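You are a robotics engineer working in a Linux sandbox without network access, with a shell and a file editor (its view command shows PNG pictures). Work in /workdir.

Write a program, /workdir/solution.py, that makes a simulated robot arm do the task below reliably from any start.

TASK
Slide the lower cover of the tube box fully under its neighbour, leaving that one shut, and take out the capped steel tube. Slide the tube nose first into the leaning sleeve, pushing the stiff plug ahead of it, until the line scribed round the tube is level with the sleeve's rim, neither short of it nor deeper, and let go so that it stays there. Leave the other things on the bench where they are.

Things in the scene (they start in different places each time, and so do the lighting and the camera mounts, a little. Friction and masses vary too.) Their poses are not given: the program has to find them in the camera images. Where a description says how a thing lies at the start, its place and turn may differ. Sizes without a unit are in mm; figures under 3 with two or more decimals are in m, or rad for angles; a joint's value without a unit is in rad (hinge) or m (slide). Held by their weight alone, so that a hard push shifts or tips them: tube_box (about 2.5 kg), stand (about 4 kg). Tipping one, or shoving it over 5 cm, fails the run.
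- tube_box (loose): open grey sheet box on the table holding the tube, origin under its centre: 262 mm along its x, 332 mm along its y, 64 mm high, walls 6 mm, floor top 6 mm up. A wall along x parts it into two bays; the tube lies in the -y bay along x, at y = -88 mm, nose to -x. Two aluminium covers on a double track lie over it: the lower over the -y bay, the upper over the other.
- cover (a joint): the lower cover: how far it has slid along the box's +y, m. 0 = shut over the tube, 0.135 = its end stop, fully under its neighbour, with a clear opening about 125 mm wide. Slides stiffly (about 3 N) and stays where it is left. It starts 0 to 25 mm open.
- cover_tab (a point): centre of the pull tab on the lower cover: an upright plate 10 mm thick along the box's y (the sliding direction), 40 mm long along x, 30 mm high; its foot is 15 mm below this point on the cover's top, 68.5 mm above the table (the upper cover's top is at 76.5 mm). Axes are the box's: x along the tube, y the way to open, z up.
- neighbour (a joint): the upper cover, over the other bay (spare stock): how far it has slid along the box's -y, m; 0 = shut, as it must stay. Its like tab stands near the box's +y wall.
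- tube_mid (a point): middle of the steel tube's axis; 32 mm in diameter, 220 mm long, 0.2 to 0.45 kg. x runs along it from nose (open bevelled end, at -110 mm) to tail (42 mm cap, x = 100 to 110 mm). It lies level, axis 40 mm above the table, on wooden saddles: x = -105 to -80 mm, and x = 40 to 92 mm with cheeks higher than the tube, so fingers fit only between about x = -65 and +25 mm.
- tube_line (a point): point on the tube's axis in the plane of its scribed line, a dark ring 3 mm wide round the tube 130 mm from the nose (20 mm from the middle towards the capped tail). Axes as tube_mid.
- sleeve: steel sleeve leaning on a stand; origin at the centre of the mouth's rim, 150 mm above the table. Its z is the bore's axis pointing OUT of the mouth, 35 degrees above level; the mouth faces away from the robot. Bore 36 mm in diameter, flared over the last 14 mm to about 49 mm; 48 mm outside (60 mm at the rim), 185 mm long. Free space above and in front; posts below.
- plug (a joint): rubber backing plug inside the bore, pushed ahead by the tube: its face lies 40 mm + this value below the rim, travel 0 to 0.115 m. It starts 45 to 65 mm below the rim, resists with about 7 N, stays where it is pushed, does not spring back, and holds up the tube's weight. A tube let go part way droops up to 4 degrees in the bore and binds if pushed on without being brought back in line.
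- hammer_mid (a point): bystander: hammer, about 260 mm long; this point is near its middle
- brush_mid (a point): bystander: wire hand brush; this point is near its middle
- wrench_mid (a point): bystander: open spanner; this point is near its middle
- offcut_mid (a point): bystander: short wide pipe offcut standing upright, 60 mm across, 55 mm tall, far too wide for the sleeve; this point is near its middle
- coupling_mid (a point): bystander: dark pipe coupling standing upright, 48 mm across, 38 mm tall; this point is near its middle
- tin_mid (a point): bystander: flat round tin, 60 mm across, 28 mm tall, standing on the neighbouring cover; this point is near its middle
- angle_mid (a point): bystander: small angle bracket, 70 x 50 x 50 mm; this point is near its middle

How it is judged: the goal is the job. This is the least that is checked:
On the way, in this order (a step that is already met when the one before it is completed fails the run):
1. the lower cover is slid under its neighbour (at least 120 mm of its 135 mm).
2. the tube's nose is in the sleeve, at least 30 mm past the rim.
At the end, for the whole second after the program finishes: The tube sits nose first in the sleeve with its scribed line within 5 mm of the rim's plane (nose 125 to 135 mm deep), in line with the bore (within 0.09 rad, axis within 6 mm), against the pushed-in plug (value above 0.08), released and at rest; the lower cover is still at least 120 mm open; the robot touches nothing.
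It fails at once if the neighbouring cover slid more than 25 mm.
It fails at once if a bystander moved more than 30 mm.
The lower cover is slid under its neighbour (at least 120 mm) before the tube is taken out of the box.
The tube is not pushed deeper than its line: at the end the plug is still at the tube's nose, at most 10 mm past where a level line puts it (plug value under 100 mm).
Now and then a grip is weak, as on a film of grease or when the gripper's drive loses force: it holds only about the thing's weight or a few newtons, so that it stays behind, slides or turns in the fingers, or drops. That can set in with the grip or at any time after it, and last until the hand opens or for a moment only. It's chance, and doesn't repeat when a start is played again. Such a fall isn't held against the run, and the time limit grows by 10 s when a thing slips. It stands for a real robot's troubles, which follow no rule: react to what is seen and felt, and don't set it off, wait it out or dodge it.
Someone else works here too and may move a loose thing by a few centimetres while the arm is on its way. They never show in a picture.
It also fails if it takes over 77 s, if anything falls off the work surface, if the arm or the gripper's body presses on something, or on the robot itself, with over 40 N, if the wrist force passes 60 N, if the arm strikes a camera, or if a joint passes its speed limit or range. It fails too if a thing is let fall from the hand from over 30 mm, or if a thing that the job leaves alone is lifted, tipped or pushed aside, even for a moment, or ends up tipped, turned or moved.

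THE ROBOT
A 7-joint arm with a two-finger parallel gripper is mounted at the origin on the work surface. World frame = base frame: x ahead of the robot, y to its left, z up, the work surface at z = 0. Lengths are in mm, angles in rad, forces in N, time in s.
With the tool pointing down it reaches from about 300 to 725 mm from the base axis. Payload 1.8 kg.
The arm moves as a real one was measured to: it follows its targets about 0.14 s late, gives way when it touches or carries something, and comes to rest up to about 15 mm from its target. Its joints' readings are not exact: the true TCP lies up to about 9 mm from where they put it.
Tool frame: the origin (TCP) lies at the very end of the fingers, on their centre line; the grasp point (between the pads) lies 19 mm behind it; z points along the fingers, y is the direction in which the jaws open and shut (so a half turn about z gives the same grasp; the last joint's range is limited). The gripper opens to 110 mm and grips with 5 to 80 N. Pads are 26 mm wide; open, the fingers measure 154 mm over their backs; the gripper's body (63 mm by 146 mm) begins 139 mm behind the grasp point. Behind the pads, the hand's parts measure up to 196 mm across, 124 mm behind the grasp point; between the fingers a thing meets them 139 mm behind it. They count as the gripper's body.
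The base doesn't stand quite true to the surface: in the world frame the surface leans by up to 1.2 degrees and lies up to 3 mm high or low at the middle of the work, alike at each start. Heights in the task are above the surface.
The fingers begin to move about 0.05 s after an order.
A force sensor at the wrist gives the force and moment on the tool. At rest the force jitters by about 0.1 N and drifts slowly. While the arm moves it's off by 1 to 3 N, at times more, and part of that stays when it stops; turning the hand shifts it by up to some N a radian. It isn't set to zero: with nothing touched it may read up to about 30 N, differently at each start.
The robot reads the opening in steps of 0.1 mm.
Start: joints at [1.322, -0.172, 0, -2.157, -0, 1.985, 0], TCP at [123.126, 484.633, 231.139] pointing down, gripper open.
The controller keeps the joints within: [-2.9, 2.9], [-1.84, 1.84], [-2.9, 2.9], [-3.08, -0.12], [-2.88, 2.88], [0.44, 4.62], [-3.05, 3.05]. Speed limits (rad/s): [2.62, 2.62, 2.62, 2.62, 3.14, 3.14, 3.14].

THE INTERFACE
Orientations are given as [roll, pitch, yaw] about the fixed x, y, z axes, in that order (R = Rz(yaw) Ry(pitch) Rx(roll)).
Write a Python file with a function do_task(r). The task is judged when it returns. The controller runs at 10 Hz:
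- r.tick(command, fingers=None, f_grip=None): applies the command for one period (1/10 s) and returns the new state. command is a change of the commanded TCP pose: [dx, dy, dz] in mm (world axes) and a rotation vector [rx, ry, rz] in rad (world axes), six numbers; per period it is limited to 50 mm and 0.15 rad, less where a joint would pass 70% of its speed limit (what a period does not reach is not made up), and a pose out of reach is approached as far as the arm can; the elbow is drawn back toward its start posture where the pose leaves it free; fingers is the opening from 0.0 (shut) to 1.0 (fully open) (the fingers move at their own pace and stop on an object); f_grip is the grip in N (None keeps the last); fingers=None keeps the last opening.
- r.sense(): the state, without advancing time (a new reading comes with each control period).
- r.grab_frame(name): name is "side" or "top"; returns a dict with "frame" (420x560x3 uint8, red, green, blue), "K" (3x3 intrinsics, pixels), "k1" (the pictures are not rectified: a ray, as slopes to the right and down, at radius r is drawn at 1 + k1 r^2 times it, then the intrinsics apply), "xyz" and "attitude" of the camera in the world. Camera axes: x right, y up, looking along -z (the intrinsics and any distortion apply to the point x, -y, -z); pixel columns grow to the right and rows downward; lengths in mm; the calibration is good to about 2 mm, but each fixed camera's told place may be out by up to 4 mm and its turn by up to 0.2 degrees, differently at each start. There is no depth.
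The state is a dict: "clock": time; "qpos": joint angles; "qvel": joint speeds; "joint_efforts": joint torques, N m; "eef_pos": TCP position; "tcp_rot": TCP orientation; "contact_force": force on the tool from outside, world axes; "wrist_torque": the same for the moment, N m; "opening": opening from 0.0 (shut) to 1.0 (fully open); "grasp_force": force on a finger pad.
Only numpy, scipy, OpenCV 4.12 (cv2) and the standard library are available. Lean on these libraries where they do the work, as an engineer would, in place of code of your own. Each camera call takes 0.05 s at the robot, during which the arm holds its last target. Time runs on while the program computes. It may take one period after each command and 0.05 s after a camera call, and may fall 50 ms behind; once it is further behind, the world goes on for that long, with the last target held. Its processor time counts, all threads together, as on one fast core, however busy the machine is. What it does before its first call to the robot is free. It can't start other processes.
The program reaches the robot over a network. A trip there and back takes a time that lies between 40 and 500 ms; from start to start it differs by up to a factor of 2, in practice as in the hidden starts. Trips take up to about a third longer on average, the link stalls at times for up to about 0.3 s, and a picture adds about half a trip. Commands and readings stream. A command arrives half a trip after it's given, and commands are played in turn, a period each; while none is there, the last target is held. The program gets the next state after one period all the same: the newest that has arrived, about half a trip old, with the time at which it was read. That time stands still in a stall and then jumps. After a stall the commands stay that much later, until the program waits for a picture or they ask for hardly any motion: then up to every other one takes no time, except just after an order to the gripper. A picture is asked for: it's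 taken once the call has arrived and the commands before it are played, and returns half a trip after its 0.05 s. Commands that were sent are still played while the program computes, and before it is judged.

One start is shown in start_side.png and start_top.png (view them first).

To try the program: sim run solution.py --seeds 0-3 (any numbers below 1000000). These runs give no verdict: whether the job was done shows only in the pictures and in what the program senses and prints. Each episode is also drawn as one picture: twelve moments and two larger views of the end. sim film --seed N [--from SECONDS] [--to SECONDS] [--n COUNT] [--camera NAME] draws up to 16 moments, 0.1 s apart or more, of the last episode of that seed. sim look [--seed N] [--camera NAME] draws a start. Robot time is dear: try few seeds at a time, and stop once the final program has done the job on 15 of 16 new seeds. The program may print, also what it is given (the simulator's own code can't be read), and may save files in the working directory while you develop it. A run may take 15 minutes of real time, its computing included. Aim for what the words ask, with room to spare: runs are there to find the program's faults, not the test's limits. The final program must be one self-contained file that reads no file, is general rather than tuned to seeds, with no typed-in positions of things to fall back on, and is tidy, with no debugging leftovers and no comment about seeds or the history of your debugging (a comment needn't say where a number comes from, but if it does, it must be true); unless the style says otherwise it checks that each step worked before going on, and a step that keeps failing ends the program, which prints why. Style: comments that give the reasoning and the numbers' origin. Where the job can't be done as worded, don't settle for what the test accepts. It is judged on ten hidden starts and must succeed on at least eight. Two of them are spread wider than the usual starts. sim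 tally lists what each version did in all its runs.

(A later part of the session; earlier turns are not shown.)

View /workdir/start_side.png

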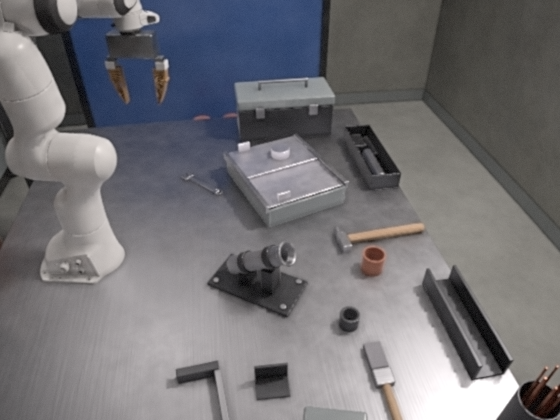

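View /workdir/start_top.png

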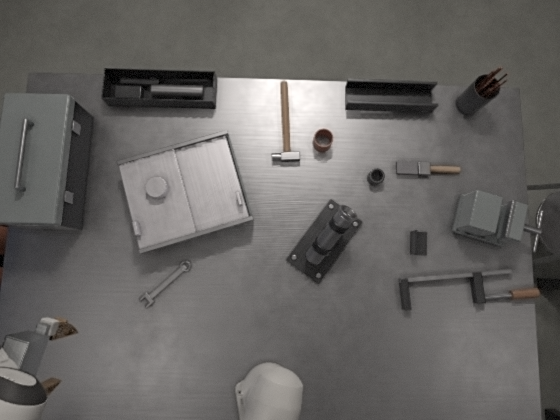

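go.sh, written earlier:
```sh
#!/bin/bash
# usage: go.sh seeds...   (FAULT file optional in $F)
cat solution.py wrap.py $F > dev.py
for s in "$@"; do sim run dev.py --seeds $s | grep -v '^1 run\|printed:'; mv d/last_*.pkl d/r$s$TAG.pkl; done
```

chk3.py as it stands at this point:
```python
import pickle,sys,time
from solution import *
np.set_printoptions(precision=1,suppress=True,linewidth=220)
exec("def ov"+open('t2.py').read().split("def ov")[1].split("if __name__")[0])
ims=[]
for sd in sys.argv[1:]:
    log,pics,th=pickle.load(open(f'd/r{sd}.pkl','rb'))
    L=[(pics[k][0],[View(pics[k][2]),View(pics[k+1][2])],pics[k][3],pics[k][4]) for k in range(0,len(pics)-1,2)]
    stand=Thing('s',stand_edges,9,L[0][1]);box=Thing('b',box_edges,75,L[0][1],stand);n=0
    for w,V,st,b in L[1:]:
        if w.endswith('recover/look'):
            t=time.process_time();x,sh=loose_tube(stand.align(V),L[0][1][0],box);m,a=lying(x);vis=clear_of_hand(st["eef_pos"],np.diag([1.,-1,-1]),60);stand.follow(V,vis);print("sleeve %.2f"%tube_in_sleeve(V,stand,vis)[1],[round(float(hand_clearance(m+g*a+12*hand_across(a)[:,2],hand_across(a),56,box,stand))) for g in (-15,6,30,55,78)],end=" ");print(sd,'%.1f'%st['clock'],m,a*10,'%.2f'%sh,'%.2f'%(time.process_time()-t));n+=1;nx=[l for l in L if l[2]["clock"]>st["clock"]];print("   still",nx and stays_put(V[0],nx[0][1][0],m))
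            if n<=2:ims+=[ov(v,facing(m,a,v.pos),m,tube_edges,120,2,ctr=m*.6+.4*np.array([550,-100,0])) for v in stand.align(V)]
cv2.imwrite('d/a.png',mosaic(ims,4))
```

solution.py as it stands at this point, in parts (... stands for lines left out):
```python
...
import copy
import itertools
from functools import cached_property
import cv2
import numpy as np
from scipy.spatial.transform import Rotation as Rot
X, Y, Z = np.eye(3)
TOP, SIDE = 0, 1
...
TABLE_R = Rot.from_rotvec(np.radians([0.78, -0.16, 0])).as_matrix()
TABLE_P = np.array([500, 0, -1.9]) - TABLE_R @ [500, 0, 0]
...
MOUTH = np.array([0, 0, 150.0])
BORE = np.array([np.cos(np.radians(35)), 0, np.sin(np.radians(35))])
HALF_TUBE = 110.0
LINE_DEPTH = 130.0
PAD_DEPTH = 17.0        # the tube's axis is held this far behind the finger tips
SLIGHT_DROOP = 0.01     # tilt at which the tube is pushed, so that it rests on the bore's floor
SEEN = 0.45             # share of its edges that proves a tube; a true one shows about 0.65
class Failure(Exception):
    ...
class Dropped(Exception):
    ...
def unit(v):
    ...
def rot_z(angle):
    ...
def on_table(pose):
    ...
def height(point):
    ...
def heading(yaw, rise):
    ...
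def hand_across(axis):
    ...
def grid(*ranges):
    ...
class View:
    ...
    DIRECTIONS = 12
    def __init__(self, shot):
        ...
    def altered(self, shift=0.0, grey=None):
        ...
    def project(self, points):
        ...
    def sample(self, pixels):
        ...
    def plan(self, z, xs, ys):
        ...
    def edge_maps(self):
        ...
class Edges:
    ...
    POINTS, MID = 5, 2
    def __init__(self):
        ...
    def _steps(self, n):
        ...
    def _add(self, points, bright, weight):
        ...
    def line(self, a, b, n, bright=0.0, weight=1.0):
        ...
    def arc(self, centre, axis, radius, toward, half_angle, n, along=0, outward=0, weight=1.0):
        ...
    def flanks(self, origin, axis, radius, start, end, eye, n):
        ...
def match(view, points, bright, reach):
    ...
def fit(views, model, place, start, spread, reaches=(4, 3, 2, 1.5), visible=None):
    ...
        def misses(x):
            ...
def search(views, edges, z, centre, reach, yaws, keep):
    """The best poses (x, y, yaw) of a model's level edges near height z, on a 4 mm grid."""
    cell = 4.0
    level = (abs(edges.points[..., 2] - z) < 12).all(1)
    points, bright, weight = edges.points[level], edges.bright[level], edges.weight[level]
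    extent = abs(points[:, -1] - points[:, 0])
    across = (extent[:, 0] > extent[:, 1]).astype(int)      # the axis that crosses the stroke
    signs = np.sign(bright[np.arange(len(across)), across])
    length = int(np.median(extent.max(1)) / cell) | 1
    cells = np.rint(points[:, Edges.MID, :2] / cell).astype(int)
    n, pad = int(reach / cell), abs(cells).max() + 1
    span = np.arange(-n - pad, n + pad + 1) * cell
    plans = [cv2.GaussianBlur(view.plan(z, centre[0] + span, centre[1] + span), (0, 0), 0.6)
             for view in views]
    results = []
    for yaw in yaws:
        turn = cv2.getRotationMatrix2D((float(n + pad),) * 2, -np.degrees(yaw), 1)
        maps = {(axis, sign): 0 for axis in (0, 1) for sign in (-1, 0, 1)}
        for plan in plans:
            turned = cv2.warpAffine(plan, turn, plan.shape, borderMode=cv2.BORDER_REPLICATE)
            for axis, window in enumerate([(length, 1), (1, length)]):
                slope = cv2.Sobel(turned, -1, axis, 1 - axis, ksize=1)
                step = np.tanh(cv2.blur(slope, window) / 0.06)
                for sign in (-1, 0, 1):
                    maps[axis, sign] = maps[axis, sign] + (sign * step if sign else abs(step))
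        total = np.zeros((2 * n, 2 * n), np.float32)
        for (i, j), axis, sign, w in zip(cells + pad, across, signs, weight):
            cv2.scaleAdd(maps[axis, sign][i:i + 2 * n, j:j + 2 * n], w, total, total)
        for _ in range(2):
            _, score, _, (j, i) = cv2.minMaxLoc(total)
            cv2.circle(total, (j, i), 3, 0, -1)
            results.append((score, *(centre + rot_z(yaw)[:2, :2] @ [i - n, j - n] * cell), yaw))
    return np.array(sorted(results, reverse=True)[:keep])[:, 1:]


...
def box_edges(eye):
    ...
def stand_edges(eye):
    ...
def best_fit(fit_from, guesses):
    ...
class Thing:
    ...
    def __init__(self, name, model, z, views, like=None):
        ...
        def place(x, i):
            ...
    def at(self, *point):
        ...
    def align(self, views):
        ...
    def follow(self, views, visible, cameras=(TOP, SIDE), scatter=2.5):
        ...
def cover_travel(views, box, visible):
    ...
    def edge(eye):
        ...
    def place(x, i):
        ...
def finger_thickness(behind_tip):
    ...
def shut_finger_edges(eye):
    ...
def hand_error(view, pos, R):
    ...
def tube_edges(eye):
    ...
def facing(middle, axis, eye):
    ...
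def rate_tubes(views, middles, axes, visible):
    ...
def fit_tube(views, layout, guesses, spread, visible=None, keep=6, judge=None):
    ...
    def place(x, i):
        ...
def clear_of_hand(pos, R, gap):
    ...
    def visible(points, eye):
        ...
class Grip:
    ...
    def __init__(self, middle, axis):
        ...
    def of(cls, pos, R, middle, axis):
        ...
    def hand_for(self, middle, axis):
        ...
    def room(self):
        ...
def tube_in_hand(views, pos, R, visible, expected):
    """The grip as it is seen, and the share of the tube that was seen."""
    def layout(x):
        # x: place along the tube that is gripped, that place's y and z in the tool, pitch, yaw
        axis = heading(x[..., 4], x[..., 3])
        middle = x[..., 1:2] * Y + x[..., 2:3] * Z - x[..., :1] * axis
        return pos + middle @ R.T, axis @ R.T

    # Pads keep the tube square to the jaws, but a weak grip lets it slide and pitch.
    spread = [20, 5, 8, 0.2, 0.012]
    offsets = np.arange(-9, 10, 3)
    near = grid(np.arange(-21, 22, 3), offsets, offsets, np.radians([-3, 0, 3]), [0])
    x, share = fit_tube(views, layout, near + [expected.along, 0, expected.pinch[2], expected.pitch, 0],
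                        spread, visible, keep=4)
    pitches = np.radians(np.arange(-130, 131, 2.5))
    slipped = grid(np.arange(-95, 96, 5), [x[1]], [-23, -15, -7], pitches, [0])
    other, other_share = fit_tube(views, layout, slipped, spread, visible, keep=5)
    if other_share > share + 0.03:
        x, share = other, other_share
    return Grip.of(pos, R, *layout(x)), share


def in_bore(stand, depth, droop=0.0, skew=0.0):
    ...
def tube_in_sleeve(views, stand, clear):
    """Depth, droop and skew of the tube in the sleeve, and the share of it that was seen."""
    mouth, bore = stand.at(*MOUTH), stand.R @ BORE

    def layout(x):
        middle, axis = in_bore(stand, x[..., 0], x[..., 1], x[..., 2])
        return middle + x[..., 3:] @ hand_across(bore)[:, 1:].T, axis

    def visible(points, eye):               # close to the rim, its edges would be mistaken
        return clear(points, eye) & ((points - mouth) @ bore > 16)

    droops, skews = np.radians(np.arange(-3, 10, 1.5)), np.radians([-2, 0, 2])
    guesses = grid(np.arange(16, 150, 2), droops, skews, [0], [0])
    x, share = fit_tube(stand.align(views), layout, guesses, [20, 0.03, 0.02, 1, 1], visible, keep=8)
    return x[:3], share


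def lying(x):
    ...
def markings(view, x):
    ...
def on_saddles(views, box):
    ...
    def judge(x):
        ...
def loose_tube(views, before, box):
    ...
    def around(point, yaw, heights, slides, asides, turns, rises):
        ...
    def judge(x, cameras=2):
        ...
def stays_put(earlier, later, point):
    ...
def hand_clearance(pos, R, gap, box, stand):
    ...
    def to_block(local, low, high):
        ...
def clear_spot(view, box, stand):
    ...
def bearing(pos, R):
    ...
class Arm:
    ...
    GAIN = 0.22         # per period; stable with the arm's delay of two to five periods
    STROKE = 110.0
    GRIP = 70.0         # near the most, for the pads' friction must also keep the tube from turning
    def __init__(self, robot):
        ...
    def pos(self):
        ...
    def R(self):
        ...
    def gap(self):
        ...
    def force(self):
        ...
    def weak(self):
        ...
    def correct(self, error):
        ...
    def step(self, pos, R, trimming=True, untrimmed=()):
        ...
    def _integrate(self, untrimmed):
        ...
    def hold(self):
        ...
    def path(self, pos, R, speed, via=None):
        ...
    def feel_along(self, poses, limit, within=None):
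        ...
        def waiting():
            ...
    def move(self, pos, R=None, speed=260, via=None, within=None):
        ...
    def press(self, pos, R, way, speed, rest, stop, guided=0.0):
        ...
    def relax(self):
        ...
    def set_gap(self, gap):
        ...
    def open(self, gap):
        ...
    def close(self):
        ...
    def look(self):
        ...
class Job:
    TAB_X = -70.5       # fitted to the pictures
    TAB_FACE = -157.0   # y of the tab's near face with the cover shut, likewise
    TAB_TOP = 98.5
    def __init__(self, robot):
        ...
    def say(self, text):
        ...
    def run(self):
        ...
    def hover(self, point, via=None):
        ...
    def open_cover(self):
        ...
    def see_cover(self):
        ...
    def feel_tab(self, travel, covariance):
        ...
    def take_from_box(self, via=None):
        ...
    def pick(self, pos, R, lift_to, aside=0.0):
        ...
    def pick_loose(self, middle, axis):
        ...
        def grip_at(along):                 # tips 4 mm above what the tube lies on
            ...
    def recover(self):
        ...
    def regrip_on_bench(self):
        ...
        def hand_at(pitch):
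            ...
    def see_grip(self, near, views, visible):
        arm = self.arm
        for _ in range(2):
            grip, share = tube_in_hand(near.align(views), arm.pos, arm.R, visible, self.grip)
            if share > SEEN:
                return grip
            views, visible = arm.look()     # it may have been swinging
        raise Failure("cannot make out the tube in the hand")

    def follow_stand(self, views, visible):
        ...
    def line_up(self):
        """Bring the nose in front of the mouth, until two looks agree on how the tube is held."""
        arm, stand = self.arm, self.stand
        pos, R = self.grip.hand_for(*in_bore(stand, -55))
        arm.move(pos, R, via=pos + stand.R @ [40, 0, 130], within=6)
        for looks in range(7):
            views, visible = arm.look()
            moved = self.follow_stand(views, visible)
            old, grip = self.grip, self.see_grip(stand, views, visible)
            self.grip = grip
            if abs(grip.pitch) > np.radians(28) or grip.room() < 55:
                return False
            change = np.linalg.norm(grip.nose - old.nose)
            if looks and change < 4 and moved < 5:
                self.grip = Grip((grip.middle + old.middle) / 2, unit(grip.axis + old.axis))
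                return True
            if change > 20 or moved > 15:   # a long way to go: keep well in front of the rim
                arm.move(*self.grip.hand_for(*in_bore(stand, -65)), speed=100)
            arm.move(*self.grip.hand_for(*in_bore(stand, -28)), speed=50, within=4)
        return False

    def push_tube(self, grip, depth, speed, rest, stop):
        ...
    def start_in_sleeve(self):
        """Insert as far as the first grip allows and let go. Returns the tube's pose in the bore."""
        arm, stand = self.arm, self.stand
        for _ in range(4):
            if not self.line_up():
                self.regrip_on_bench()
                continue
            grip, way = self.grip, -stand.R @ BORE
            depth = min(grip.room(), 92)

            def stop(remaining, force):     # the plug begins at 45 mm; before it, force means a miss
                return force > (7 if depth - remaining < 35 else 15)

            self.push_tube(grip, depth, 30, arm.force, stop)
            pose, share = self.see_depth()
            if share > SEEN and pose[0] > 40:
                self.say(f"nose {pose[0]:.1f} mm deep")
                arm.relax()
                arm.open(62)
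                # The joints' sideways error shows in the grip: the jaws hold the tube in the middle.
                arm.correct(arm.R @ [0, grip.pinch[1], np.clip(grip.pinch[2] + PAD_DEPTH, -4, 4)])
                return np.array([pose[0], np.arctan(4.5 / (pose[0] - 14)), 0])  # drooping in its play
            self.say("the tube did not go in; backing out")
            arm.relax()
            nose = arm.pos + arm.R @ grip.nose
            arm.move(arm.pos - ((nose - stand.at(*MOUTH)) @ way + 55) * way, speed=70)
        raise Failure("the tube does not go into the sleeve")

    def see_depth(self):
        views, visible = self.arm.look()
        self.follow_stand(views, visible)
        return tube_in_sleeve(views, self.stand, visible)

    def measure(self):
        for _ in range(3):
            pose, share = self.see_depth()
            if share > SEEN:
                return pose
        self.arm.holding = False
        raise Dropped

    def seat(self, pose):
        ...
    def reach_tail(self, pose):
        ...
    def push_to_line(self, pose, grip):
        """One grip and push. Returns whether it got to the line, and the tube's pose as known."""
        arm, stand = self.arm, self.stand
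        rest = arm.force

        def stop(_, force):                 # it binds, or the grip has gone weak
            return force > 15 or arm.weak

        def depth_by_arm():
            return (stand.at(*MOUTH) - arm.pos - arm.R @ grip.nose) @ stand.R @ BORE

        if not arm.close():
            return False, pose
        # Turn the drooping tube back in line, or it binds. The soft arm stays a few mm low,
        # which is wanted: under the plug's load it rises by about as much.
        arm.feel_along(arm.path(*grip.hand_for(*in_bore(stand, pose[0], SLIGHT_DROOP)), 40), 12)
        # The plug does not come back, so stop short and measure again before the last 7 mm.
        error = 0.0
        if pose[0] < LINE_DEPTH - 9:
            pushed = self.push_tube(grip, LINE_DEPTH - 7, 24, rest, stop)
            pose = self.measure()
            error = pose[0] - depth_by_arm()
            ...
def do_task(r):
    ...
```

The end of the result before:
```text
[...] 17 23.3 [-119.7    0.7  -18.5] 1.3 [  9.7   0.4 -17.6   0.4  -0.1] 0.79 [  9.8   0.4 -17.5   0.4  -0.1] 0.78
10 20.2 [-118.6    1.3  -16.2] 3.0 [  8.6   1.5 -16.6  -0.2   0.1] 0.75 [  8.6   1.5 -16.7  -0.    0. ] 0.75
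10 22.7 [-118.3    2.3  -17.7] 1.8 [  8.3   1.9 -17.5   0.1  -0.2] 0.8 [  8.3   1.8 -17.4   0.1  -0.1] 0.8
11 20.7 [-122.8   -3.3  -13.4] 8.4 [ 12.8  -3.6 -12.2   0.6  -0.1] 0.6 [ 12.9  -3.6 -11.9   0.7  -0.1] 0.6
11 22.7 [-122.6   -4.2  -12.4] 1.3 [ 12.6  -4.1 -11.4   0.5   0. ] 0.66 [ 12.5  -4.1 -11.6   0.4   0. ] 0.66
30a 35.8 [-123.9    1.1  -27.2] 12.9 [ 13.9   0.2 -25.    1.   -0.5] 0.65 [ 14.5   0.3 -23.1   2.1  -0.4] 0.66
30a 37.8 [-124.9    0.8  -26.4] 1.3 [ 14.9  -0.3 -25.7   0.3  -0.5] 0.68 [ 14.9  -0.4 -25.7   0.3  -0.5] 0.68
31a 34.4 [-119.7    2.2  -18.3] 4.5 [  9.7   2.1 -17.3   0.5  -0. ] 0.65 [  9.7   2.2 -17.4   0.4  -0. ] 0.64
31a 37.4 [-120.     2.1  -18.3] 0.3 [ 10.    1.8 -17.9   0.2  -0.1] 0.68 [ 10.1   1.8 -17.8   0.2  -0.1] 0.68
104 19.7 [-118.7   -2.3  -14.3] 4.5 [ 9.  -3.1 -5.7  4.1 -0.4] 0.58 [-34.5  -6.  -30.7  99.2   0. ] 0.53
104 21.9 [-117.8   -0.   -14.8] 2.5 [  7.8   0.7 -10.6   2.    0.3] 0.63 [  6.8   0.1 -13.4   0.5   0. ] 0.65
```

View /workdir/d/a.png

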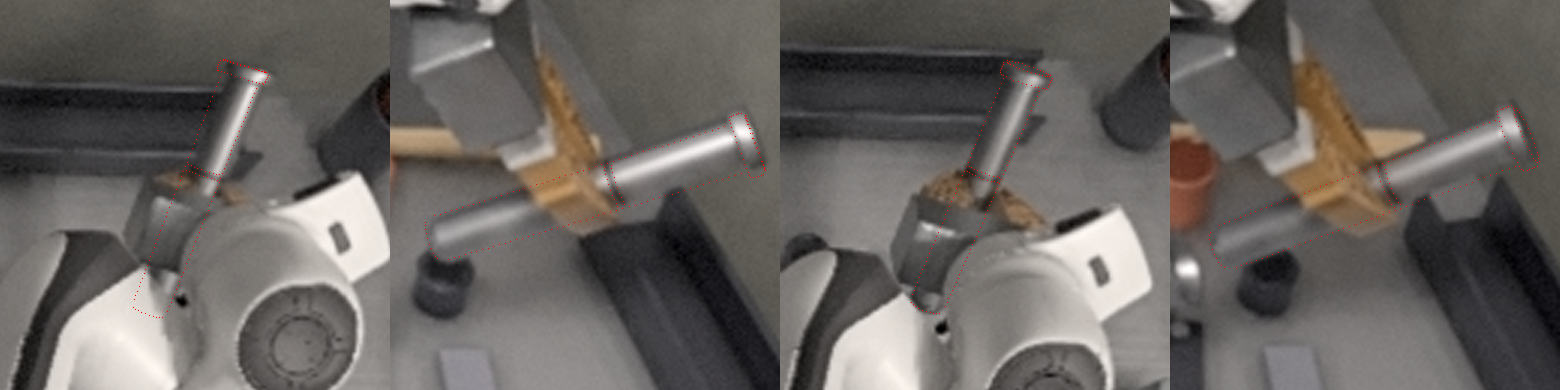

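```bash
cd /workdir && cp solution.py v60.py && python3 - <<'E'
exec(open('ed.py').read())
a=s.index("    # Pads keep the tube square to the jaws, but");b=s.index("    return Grip.of(pos, R, *layout(x)), share")
s=s[:a]+'''    # Pads keep the tube square to the jaws, but a weak grip lets it slide and pitch. Where an
    # outline is faint a free pitch wanders by some degrees, so a slip must fit clearly better.
    offsets = np.arange(-9, 10, 3)
    near = grid(np.arange(-21, 22, 3), offsets, offsets, [0], [0])
    x, share = fit_tube(views, layout, near + [expected.along, 0, expected.pinch[2], expected.pitch, 0],
                        [20, 5, 8, 0.01, 0.012], visible, keep=4)
    pitches = np.radians(np.arange(-130, 131, 2.5))
    slipped = grid(np.arange(-95, 96, 5), [x[1]], [-23, -15, -7], pitches, [0])
    other, other_share = fit_tube(views, layout, slipped, [20, 5, 8, 0.2, 0.012], visible, keep=5)
    if other_share > share + 0.04:
        x, share = other, other_share
'''+s[b:]
rep('''            if looks and change < 4 and moved < 5:
''','''            # The flare takes in a nose 8 mm off, so the demand may ease when looks keep scattering.
            if looks and change < 2 + 2 * looks and moved < 5:
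''')
save()
E
sed -i "s/if 'line_up' not in w: continue/if 'line_up' not in w and 'regrip' not in w: continue/" chk8.py
OMP_NUM_THREADS=1 python3 chk8.py 0 2 3 4 5 7 8 9 12 13 14 15 16 17 10 11 22a 23a 24a 25b 27a 28a 29d 30a 31a 104
```

```text
0 20.6 [-114.3    2.3  -15.1] 3.5 [  4.3   2.5 -14.9   0.1   0.1] 0.82 [  4.3   2.4 -14.9   0.1   0.1] 0.82
0 23.6 [-114.6    1.8  -15.8] 0.9 [  4.6   2.2 -15.1   0.3   0.2] 0.79 [  4.6   2.5 -15.2   0.5  -0. ] 0.79
2 20.0 [-119.1    0.7  -18.5] 3.5 [  9.1   0.6 -18.7  -0.1  -0. ] 0.81 [  9.    0.6 -18.7  -0.2  -0. ] 0.81
2 23.6 [-118.9    0.3  -19.3] 0.9 [  8.9   0.4 -19.1   0.1   0.1] 0.81 [  8.9   0.5 -19.3   0.2  -0. ] 0.81
3 20.6 [-122.3   -0.3  -13.5] 7.3 [ 12.3  -0.7 -13.2   0.1  -0.2] 0.72 [ 12.3  -0.6 -13.5   0.6  -0.4] 0.73
3 23.5 [-122.3   -0.2  -14.4] 1.0 [ 12.3  -1.  -13.9   0.2  -0.4] 0.74 [ 12.1  -0.8 -14.    0.6  -0.6] 0.75
4 21.9 [-119.5    4.2  -15.5] 5.7 [  9.5   4.3 -15.7  -0.1   0. ] 0.64 [  9.5   3.9 -15.4  -0.3   0.2] 0.64
4 23.8 [-119.7    2.9  -14.4] 1.6 [  9.7   3.4 -15.   -0.3   0.2] 0.69 [  9.5   3.4 -14.6  -0.8   0.2] 0.69
5 21.1 [-125.5    0.2  -15.5] 9.6 [ 15.5  -0.1 -15.4   0.   -0.1] 0.69 [ 15.5  -0.3 -15.1   0.1  -0.2] 0.69
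5 22.9 [-125.6   -0.3  -15.9] 0.7 [ 15.6  -0.6 -15.5   0.2  -0.1] 0.77 [ 15.7  -0.8 -15.2   0.5  -0.2] 0.76
7 22.7 [-119.5   -3.3  -14. ] 5.7 [  9.6  -2.7 -14.    0.    0.3] 0.68 [  9.4  -2.6 -14.    0.2   0.3] 0.69
7 24.6 [-120.5   -3.7  -14.2] 1.1 [ 10.5  -3.1 -14.1   0.    0.3] 0.7 [ 10.1  -3.  -14.1   0.1   0.3] 0.68
8 22.4 [-118.     1.   -13.8] 3.9 [  8.    1.2 -13.6   0.1   0.1] 0.69 [  8.    1.3 -14.    0.   -0.1] 0.68
8 25.4 [-118.2    1.5  -14.5] 0.8 [  8.2   1.4 -14.1   0.2  -0.1] 0.72 [  8.3   1.2 -13.9   0.1  -0. ] 0.72
9 21.4 [-118.    -1.4  -13.6] 4.2 [  8.   -0.8 -13.1   0.2   0.3] 0.81 [  8.   -0.7 -13.2   0.3   0.2] 0.81
9 24.2 [-118.    -0.5  -14.6] 1.4 [  8.   -0.6 -13.9   0.3  -0.1] 0.82 [  8.   -0.5 -14.    0.4  -0.2] 0.82
12 21.0 [-118.8   -1.2  -17.8] 3.1 [  8.8  -0.9 -17.2   0.3   0.2] 0.65 [  8.8  -0.7 -17.5   0.6   0. ] 0.66
12 23.9 [-118.9   -0.3  -19.2] 1.7 [  8.9  -0.6 -17.8   0.7  -0.1] 0.67 [  9.1  -0.5 -18.3   1.6  -0.3] 0.68
13 22.6 [-123.9    2.6  -14.8] 8.6 [ 13.9   3.6 -13.7   0.5   0.4] 0.73 [ 14.3   3.4 -13.5   0.9   0.4] 0.74
13 27.1 [-123.7    2.3  -15.4] 0.7 [ 13.7   3.3 -14.1   0.6   0.4] 0.69 [ 13.7   3.2 -14.    0.7   0.5] 0.68
14 20.8 [-116.6    0.7  -14. ] 3.2 [  6.6   0.9 -13.8   0.1   0.1] 0.67 [  6.6   1.  -13.9   0.2   0. ] 0.67
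14 22.7 [-116.5    1.7  -13.9] 1.0 [  6.5   0.9 -13.8   0.1  -0.4] 0.75 [  6.5   0.9 -13.8   0.   -0.4] 0.75
15 23.5 [-121.1   -0.3  -18.2] 5.2 [ 11.1  -0.3 -17.7   0.2   0. ] 0.85 [ 11.1  -0.3 -17.6   0.4  -0. ] 0.85
15 26.5 [-121.2   -0.7  -18.1] 0.4 [ 11.2  -0.5 -17.6   0.3   0.1] 0.78 [ 11.2  -0.4 -17.7   0.4   0.1] 0.78
16 20.8 [-117.8    1.3  -14.7] 3.2 [  7.8   1.1 -14.1   0.3  -0.1] 0.66 [  8.4   1.3 -12.3   1.6   0. ] 0.69
16 24.1 [-117.9    2.1  -15.4] 1.1 [  7.9   1.2 -15.2   0.1  -0.4] 0.76 [  7.9   1.  -14.9   0.   -0.3] 0.77
17 20.4 [-119.3   -0.1  -17.5] 3.3 [  9.3  -0.1 -17.3   0.1  -0. ] 0.77 [  9.3  -0.2 -17.3   0.1   0. ] 0.77
17 23.3 [-119.7    0.4  -18.1] 0.8 [  9.7   0.3 -17.6   0.2  -0. ] 0.79 [  9.8   0.4 -17.5   0.4  -0.1] 0.78
10 20.2 [-118.5    1.7  -16.8] 3.1 [  8.5   1.7 -16.8   0.   -0. ] 0.75 [  8.6   1.6 -16.7  -0.    0. ] 0.76
10 22.7 [-118.3    2.   -17.5] 0.8 [  8.3   1.8 -17.4   0.   -0.1] 0.8 [  8.3   1.8 -17.4   0.   -0.1] 0.8
11 20.7 [-122.7   -3.5  -12.7] 8.7 [ 12.7  -3.6 -12.2   0.2  -0.1] 0.6 [ 12.9  -3.7 -12.1   0.5  -0.1] 0.62
11 22.7 [-122.5   -4.1  -12.3] 0.8 [ 12.5  -4.1 -11.6   0.3   0. ] 0.64 [ 12.5  -4.1 -11.6   0.4  -0. ] 0.66
22a 20.9 [-121.3   -0.3  -15.4] 5.5 [ 11.3   0.4 -15.2   0.1   0.3] 0.71 [ 11.3   0.5 -15.3   0.3   0.3] 0.71
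22a 41.8 [-120.6    1.3  -20.6] 5.4 [11.4  0.9 -6.   0.1 -0.1] 0.64 [ 11.    1.  -10.9   4.6  -0.2] 0.75
22a 44.4 [-120.9    0.2  -21.2] 1.3 [ 11.3   0.5 -11.4   4.6   0.1] 0.72 [ 11.    0.5 -13.5   6.2   0.1] 0.71
23a 43.5 [-115.    -0.     6.6] 23.6 [  5.9  -1.1 -29.4   0.1   0.1] 0.51 [  6.8  -0.3 -14.2 -10.3  -0.1] 0.73
23a 47.0 [-113.5    0.5    7.1] 1.6 [  5.3  -0.1 -13.5 -10.3  -0.3] 0.66 [  5.6  -0.7 -13.1 -10.6  -0. ] 0.69
24a 36.2 [-111.    -2.5  -11.5] 7.8 [  1.   -2.3 -11.3   0.1   0.1] 0.79 [  1.   -2.1 -11.5   0.3   0. ] 0.79
24a 38.9 [-111.2   -2.3  -12.4] 1.0 [  1.3  -2.4 -11.8   0.3  -0. ] 0.79 [  1.4  -2.3 -12.    0.7  -0.1] 0.79
25b 22.4 [-124.    -0.5  -15.2] 8.2 [ 14.   -0.2 -15.1   0.    0.1] 0.71 [ 14.1   0.  -15.3   0.2  -0. ] 0.71
25b 24.5 [-124.2   -1.2  -15.6] 0.9 [ 14.2  -0.7 -15.3   0.1   0.2] 0.64 [ 14.2  -0.5 -15.6   0.4   0.1] 0.64
27a 38.5 [-120.    -2.1  -10.9] 7.7 [ 10.   -2.  -10.5   0.2   0. ] 0.68 [  9.9  -2.1 -10.5   0.3  -0. ] 0.69
27a 41.0 [-120.8   -2.8  -10.4] 1.1 [ 10.8  -2.3 -10.3   0.1   0.2] 0.68 [ 10.5  -2.  -10.6   0.2   0.1] 0.7
28a 37.4 [-120.2    0.3  -22.9] 7.3 [ 10.9  -2.2 -19.1   0.4   0. ] 0.66 [ 10.3  -1.3 -19.8   1.5  -0.8] 0.72
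28a 39.6 [-120.4    0.4  -23.2] 0.4 [ 10.5  -1.4 -20.    1.5  -0.8] 0.73 [ 10.8  -1.7 -19.7   1.5  -0.8] 0.72
29d 21.7 [-75.1  12.  -27.4] 43.9 [-19.3  12.4 -16.5   0.1   0.1] 0.42 [-34.6  12.1 -21.1   4.8   0.1] 0.54
29d 26.4 [-76.   -2.5 -21.2] 15.8 [-33.8  -2.4 -15.    4.7   0. ] 0.67 [-34.   -2.4 -14.6   4.3   0.2] 0.68
29d 32.0 [-75.7   8.6  -7.5] 17.6 [-34.1   8.2  -1.4   4.6  -0.3] 0.54 [-34.4   6.9 -21.2  13.3  -0.3] 0.54
29d 39.8 [-116.3    7.3  -12.6] 41.0 [-11.3  11.1  -9.5   4.7   0.2] 0.26 [  6.3   7.3 -14.8  -1.1   0. ] 0.61
29d 41.7 [-119.     0.6   -8.8] 8.1 [  9.    0.2 -10.7  -0.9  -0.2] 0.67 [  9.3   0.1 -10.6  -0.7  -0.2] 0.7
30a 35.8 [-123.6    0.7  -26.1] 11.9 [ 13.6  -0.  -25.8   0.1  -0.4] 0.65 [ 14.5   0.3 -22.9   2.2  -0.4] 0.66
30a 37.8 [-124.7    0.9  -26.4] 1.2 [ 14.7  -0.2 -26.    0.2  -0.5] 0.68 [ 15.9  -0.1 -23.    1.7  -0.3] 0.67
31a 34.4 [-119.5    2.3  -18.2] 4.3 [  9.5   2.1 -17.8   0.2  -0.1] 0.65 [  9.7   2.1 -17.3   0.5  -0. ] 0.64
31a 37.4 [-120.1    2.1  -18.3] 0.6 [ 10.1   1.8 -17.8   0.2  -0.1] 0.67 [ 10.1   1.8 -17.7   0.2  -0.1] 0.68
104 19.7 [-116.7    0.6  -12.3] 4.8 [  6.7   0.3 -11.9   0.2  -0.1] 0.52 [ 7.8  1.7 -8.3  1.9 -0.4] 0.53
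104 21.9 [-116.6   -0.1  -14. ] 1.9 [  6.6   0.  -13.4   0.3   0.1] 0.64 [  7.8   0.7 -10.6   2.    0.3] 0.62
```

```bash
cd /workdir && python3 - <<'E'
exec(open('ed.py').read())
rep("a free pitch wanders by some degrees, so a slip must fit clearly better.","a free pitch wanders, so the greater a slip, the better it must fit.")
rep("    if other_share > share + 0.04:","    if other_share > share + 0.04 + 0.06 * min(abs(other[3] - expected.pitch), 1.5):")
rep('''        for _ in range(2):
            grip, share = tube_in_hand(near.align(views), arm.pos, arm.R, visible, self.grip)
            if share > SEEN:
''','''        for enough in (SEEN, SEEN - 0.1):   # the pads feel it, so at last a faint outline will do
            grip, share = tube_in_hand(near.align(views), arm.pos, arm.R, visible, self.grip)
            if share > enough:
''')
save()
E
cat > chk9.py <<'E'
import pickle,sys
from solution import *
for sd in sys.argv[1:]:
    log,pics,th=pickle.load(open(f'd/r{sd}.pkl','rb'))
    L=[(pics[k][0],[View(pics[k][2]),View(pics[k+1][2])],pics[k][3],pics[k][4]) for k in range(0,len(pics),2)]
    stand=Thing('s',stand_edges,9,L[0][1]);o=[]
    for w,V,st,b in L[1:]:
        R=Rot.from_euler('xyz',st['tcp_rot']).as_matrix();p=st['eef_pos']+b;vis=clear_of_hand(p,R,st['opening']*110)
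        if 'line_up' in w or 'see_depth' in w: stand.follow(V,vis,[SIDE],1.2)
        if 'see_depth' in w:
            x,sh=tube_in_sleeve(V,stand,vis);o.append('%.1f|%.2f'%(x[0],sh))
    print(sd,*o)
E
OMP_NUM_THREADS=1 python3 chk9.py 4 5 7 8 9 10 11 12 13 14 15 16 17 30a 31a 104;OMP_NUM_THREADS=1 python3 chk8.py 22a 23a 29d 104 | cut -c1-50
```

```text
4 87.5|0.79 86.6|0.67 129.1|0.65 130.6|0.71
5 93.4|0.76 92.4|0.69 126.7|0.70 131.2|0.72
7 87.0|0.80 86.4|0.69 123.3|0.74 129.8|0.76
8 87.8|0.75 87.5|0.73 117.4|0.76 117.1|0.80 117.0|0.78 124.8|0.75 130.4|0.77
9 86.4|0.74 85.2|0.79 124.9|0.80 130.3|0.78
10 86.0|0.75 85.5|0.70 124.4|0.78 129.7|0.78
11 87.9|0.74 87.1|0.75 123.4|0.71 129.4|0.72
12 83.7|0.80 83.7|0.70 123.9|0.71 130.9|0.75
13 91.5|0.77 90.6|0.73 126.0|0.58 130.3|0.69
14 84.4|0.78 83.1|0.70 124.9|0.66 130.0|0.66
15 86.8|0.85 86.4|0.70 122.7|0.68 130.1|0.80
16 85.7|0.82 85.3|0.69 125.7|0.71 130.1|0.82
17 86.8|0.81 86.4|0.74 123.4|0.76 130.9|0.79
30a 96.5|0.73 96.1|0.65 122.7|0.68 131.7|0.68
31a 85.7|0.68 85.7|0.68 123.4|0.71 130.2|0.70
104 83.3|0.79 82.5|0.73 123.2|0.75 130.0|0.80
22a 20.9 [-121.3   -0.3  -15.4] 5.5 [ 11.3   0.4 -
22a 41.8 [-120.6    1.3  -20.6] 5.4 [11.4  0.9 -6.
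22a 44.4 [-120.9    0.2  -21.2] 1.3 [ 11.3   0.5 -
23a 43.5 [-115.    -0.     6.6] 23.6 [  5.9  -1.1 
23a 47.0 [-113.5    0.5    7.1] 1.6 [  5.3  -0.1 -
29d 21.7 [-75.1  12.  -27.4] 43.9 [-19.3  12.4 -16
29d 26.4 [-76.   -2.5 -21.2] 15.8 [-33.8  -2.4 -15
29d 32.0 [-75.7   8.6  -7.5] 17.6 [-34.1   8.2  -1
29d 39.8 [-116.3    7.3  -12.6] 41.0 [-11.3  11.1 
29d 41.7 [-119.     0.6   -8.8] 8.1 [  9.    0.2 -
104 19.7 [-116.7    0.6  -12.3] 4.8 [  6.7   0.3 -
104 21.9 [-116.6   -0.1  -14. ] 1.9 [  6.6   0.  -
```

```bash
cd /workdir && python3 -m pyflakes solution.py; md5sum solution.py && sim run solution.py --seeds 108-111 | grep -v "drawn\|printed"
```

```text
3575acf92893f093d2e6f01ace133a2f  solution.py
seed 108: ran (41.95 s, 1.97 s of it while the program computed)
  peaks (forces smoothed over 0.04 s; joint_speed as a share of its limit): {'wrist_N': 7.54, 'joint_speed': 0.21}; upsets: ['stand was moved 27 mm at 19.1 s']
     10.5 s  cover open by 133.9 mm
     16.6 s  tube lifted
     20.6 s  the stand has moved by 26 mm
     29.9 s  nose 82.2 mm deep
     40.3 s  let go with the nose 130.0 mm deep
seed 109: stopped at 77.00 s: out of time (77.0 s, 4.81 s of it while the program computed)
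  peaks (forces smoothed over 0.04 s; joint_speed as a share of its limit): {'wrist_N': 16.01, 'joint_speed': 0.38}
     10.4 s  cover open by 135.6 mm
     17.5 s  tube lifted
     26.7 s  nose 92.1 mm deep
     30.8 s  the tube is not in the hand
     38.0 s  tube found at [ 757. -434.   34.]
     50.4 s  tube lifted
     65.5 s  nose 76.3 mm deep
     75.7 s  the push ended with the nose about 87 mm deep; gripping anew
seed 110: ran (46.14 s, 2.1 s of it while the program computed)
  peaks (forces smoothed over 0.04 s; joint_speed as a share of its limit): {'wrist_N': 8.45, 'joint_speed': 0.22}
      9.9 s  cover open by 134.6 mm
     16.1 s  tube lifted
     31.8 s  nose 87.5 mm deep
     44.5 s  let go with the nose 130.1 mm deep
seed 111: ran (40.85 s, 2.07 s of it while the program computed)
  peaks (forces smoothed over 0.04 s; joint_speed as a share of its limit): {'wrist_N': 6.13, 'joint_speed': 0.26}
     10.2 s  cover open by 134.5 mm
     17.3 s  tube lifted
     28.7 s  nose 83.0 mm deep
     39.2 s  let go with the nose 130.1 mm deep
4 run
```

```bash
cd /workdir && sim film --seed 109 --from 19 --to 31 --n 16 --camera side; sim tally | tail -3
```

```text
picture: /workdir/pics/part_5_109.png
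version 20, solution.py: 8 runs, on seeds 100-107; peak wrist force 8 N, highest fall 1 mm, largest shift of a thing to be left alone 1 mm
version 21, dev.py: 1 runs, on seeds 104; peak wrist force 9 N, highest fall 1 mm, largest shift of a thing to be left alone 0 mm
version 22, solution.py as it stands: 4 runs, on seeds 108-111; peak wrist force 16 N, highest fall 95 mm, largest shift of a thing to be left alone 79 mm
```

View /workdir/pics/part_5_109.png

```bash
cd /workdir && ls -t pics | head -6
```

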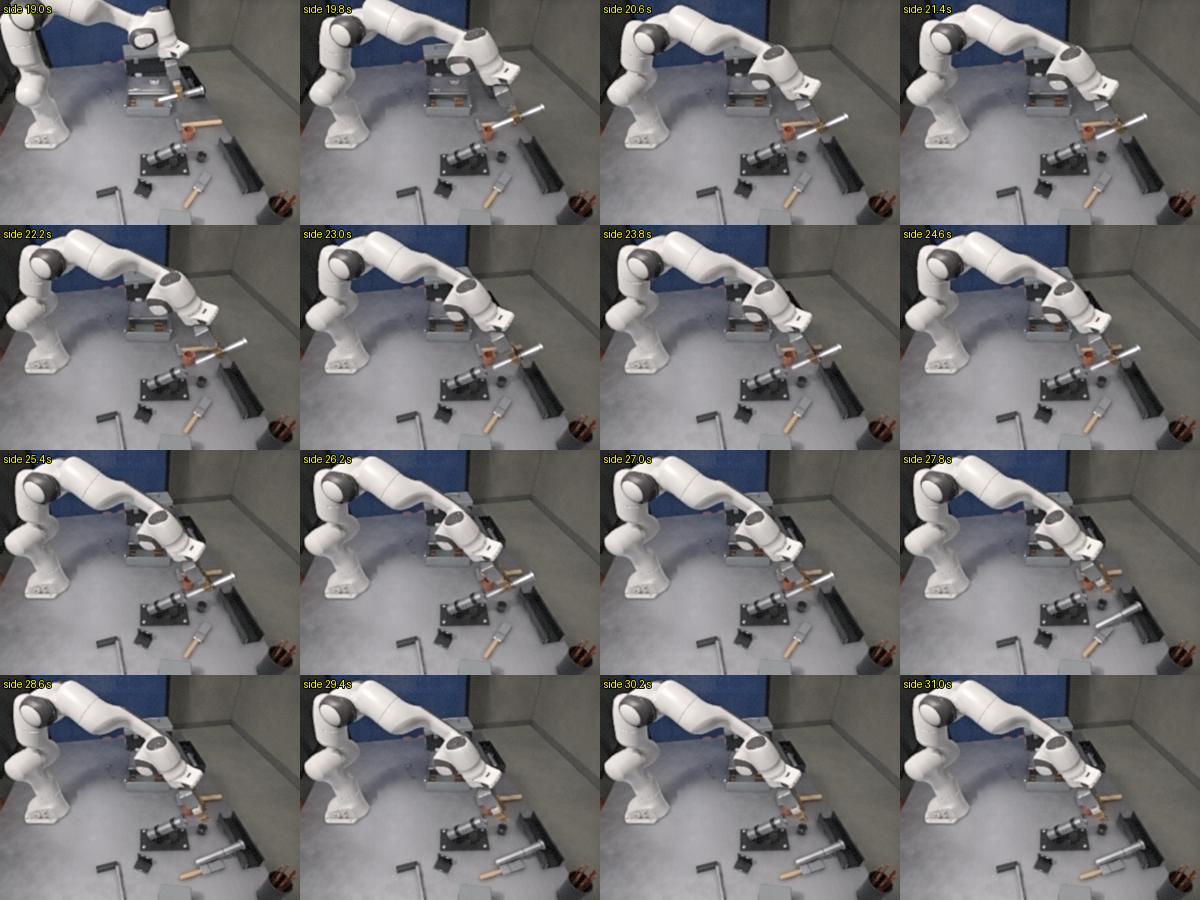

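```text
part_5_109.png
film_69_111.png
film_69_110.png
film_69_109.png
film_69_108.png
film_65_104.png
```

```bash
cd /workdir && python3 - <<'E'
exec(open('ed.py').read())
rep('''            pose, share = self.see_depth()
            if share > SEEN and pose[0] > 40:
''','''            pose, share = self.see_depth()
            # Let go only if camera and arm both have the nose well in. The camera may show less,
            # as the fingers can slide along the tube, but much more is a false match.
            by_arm = self.depth_by_arm(grip)
            if share > SEEN and by_arm > 40 and 40 < pose[0] < by_arm + 12:
''')
rep('''            nose = arm.pos + arm.R @ grip.nose
            arm.move(arm.pos - ((nose - stand.at(*MOUTH)) @ way + 55) * way, speed=70)
''','''            arm.move(arm.pos + (by_arm + 55) * stand.R @ BORE, speed=70)
''')
rep('''            grip, way = self.grip, -stand.R @ BORE
''','''            grip = self.grip
''')
rep('''    def see_depth(self):''','''    def depth_by_arm(self, grip):
        nose = self.arm.pos + self.arm.R @ grip.nose
        return (self.stand.at(*MOUTH) - nose) @ self.stand.R @ BORE

    def see_depth(self):''')
rep('''        def depth_by_arm():
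            return (stand.at(*MOUTH) - arm.pos - arm.R @ grip.nose) @ stand.R @ BORE

''','')
rep("pose[0] - depth_by_arm()","pose[0] - self.depth_by_arm(grip)")
rep("grid(np.arange(16, 150, 2), droops","grid(np.arange(-4, 150, 2), droops")
save()
E
./go.sh 109; cat lg.py; OMP_NUM_THREADS=1 python3 chk8.py 109;OMP_NUM_THREADS=1 python3 chk9.py 109
```

```text
seed 109: ran (61.94 s, 5.88 s of it while the program computed)
  peaks (forces smoothed over 0.04 s; joint_speed as a share of its limit): {'wrist_N': 7.17, 'joint_speed': 0.24}
     10.3 s  cover open by 134.7 mm
     17.4 s  tube lifted
     26.6 s  the tube did not go in; backing out
     40.1 s  the tube did not go in; backing out
     49.6 s  the tube did not go in; backing out
     58.8 s  the tube did not go in; backing out
    Stopped: the tube does not go into the sleeve
    bias [-1.3 -3.5 -1.2]
import pickle,sys
from solution import *
np.set_printoptions(precision=1,suppress=True,linewidth=200)
log,pics,th=pickle.load(open(f'd/r{sys.argv[1]}.pkl','rb'));f0=log[0][3]['contact_force'];t0,t1,n=map(float,sys.argv[2:5])
for k,(t,c,Rg,s,tr,b) in enumerate(log):
    R,p=on_table(th['box'][0])
    if 'sleeve' in t or 'seat' in t:
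        Rs,ps=on_table(th['stand'][0]);ax=Rs@BORE;p=ps+Rs@[0,0,150];R=np.c_[ax,Rs@Y,np.cross(ax,Rs@Y)]
    if k%n==0 and t0<s['clock']<t1:print(t[-26:],'%.1f'%s['clock'],(c+b-p)@R,(s['eef_pos']-c)@R,tr[:3]@R,np.degrees((Rot.from_euler('xyz',s['tcp_rot'])*Rot.from_matrix(Rg).inv()).as_rotvec())@R,(s['contact_force']-f0)@R,'%.1f %.0f'%(s['opening']*110,s['grasp_force']))
109 21.5 [-115.9   -5.6  -30.8] 14.9 [  5.9  -4.9 -30.3   0.2   0.3] 0.57 [  5.3  -4.7 -25.9  98.4   0. ] 0.63
109 23.6 [-116.2   -5.3  -31.9] 1.2 [  6.2  -5.1 -30.8   0.6   0.1] 0.5 [  6.4  -4.7 -30.7   1.7  -0.2] 0.52
109 30.7 [-116.2   -5.4  -31.8] 0.1 [  6.2  -4.9 -30.4   0.7   0.2] 0.58 [ 24.1 -10.8 -23.3  98.9   0. ] 0.62
109 32.5 [-116.8  -11.4  -25.3] 8.9 [  6.8 -11.8 -23.4   0.9  -0.2] 0.54 [ 97.3 -13.1 -15.9 -79.1   0.1] 0.52
109 34.0 [-116.    -4.2  -34.3] 11.6 [  6.   -4.3 -32.1   1.1  -0.1] 0.55 [ 7.3  1.  -7.2 -0.9 -0.4] 0.54
109 36.8 [-116.3   -4.2  -33.9] 0.5 [  6.3  -4.7 -31.5   1.2  -0.2] 0.55 [  6.9  -3.8 -27.8   3.9   0.2] 0.57
109 44.5 [-116.2   -4.   -33.6] 0.4 [  6.2  -4.3 -31.1   1.2  -0.2] 0.52 [  6.2  -4.6 -30.7   1.2  -0.1] 0.52
109 46.5 [-117.     1.1   -3.7] 30.4 [  6.4  -4.4 -32.    1.4  -0.4] 0.54 [ 7.   0.4 -6.5 -1.4 -0.4] 0.59
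109 53.8 [-117.     1.4   -4.2] 0.5 [ 7.1  0.5 -7.  -1.4 -0.4] 0.57 [ 7.   0.2 -6.6 -1.6 -0.3] 0.57
109 55.6 [-117.     1.4   -4.2] 0.0 [ 7.   0.7 -6.9 -1.3 -0.3] 0.59 [ 7.   0.7 -6.9 -1.3 -0.4] 0.6
109 2.3|0.60 1.8|0.61 2.9|0.61 -0.6|0.58
```

View /workdir/d/a.png

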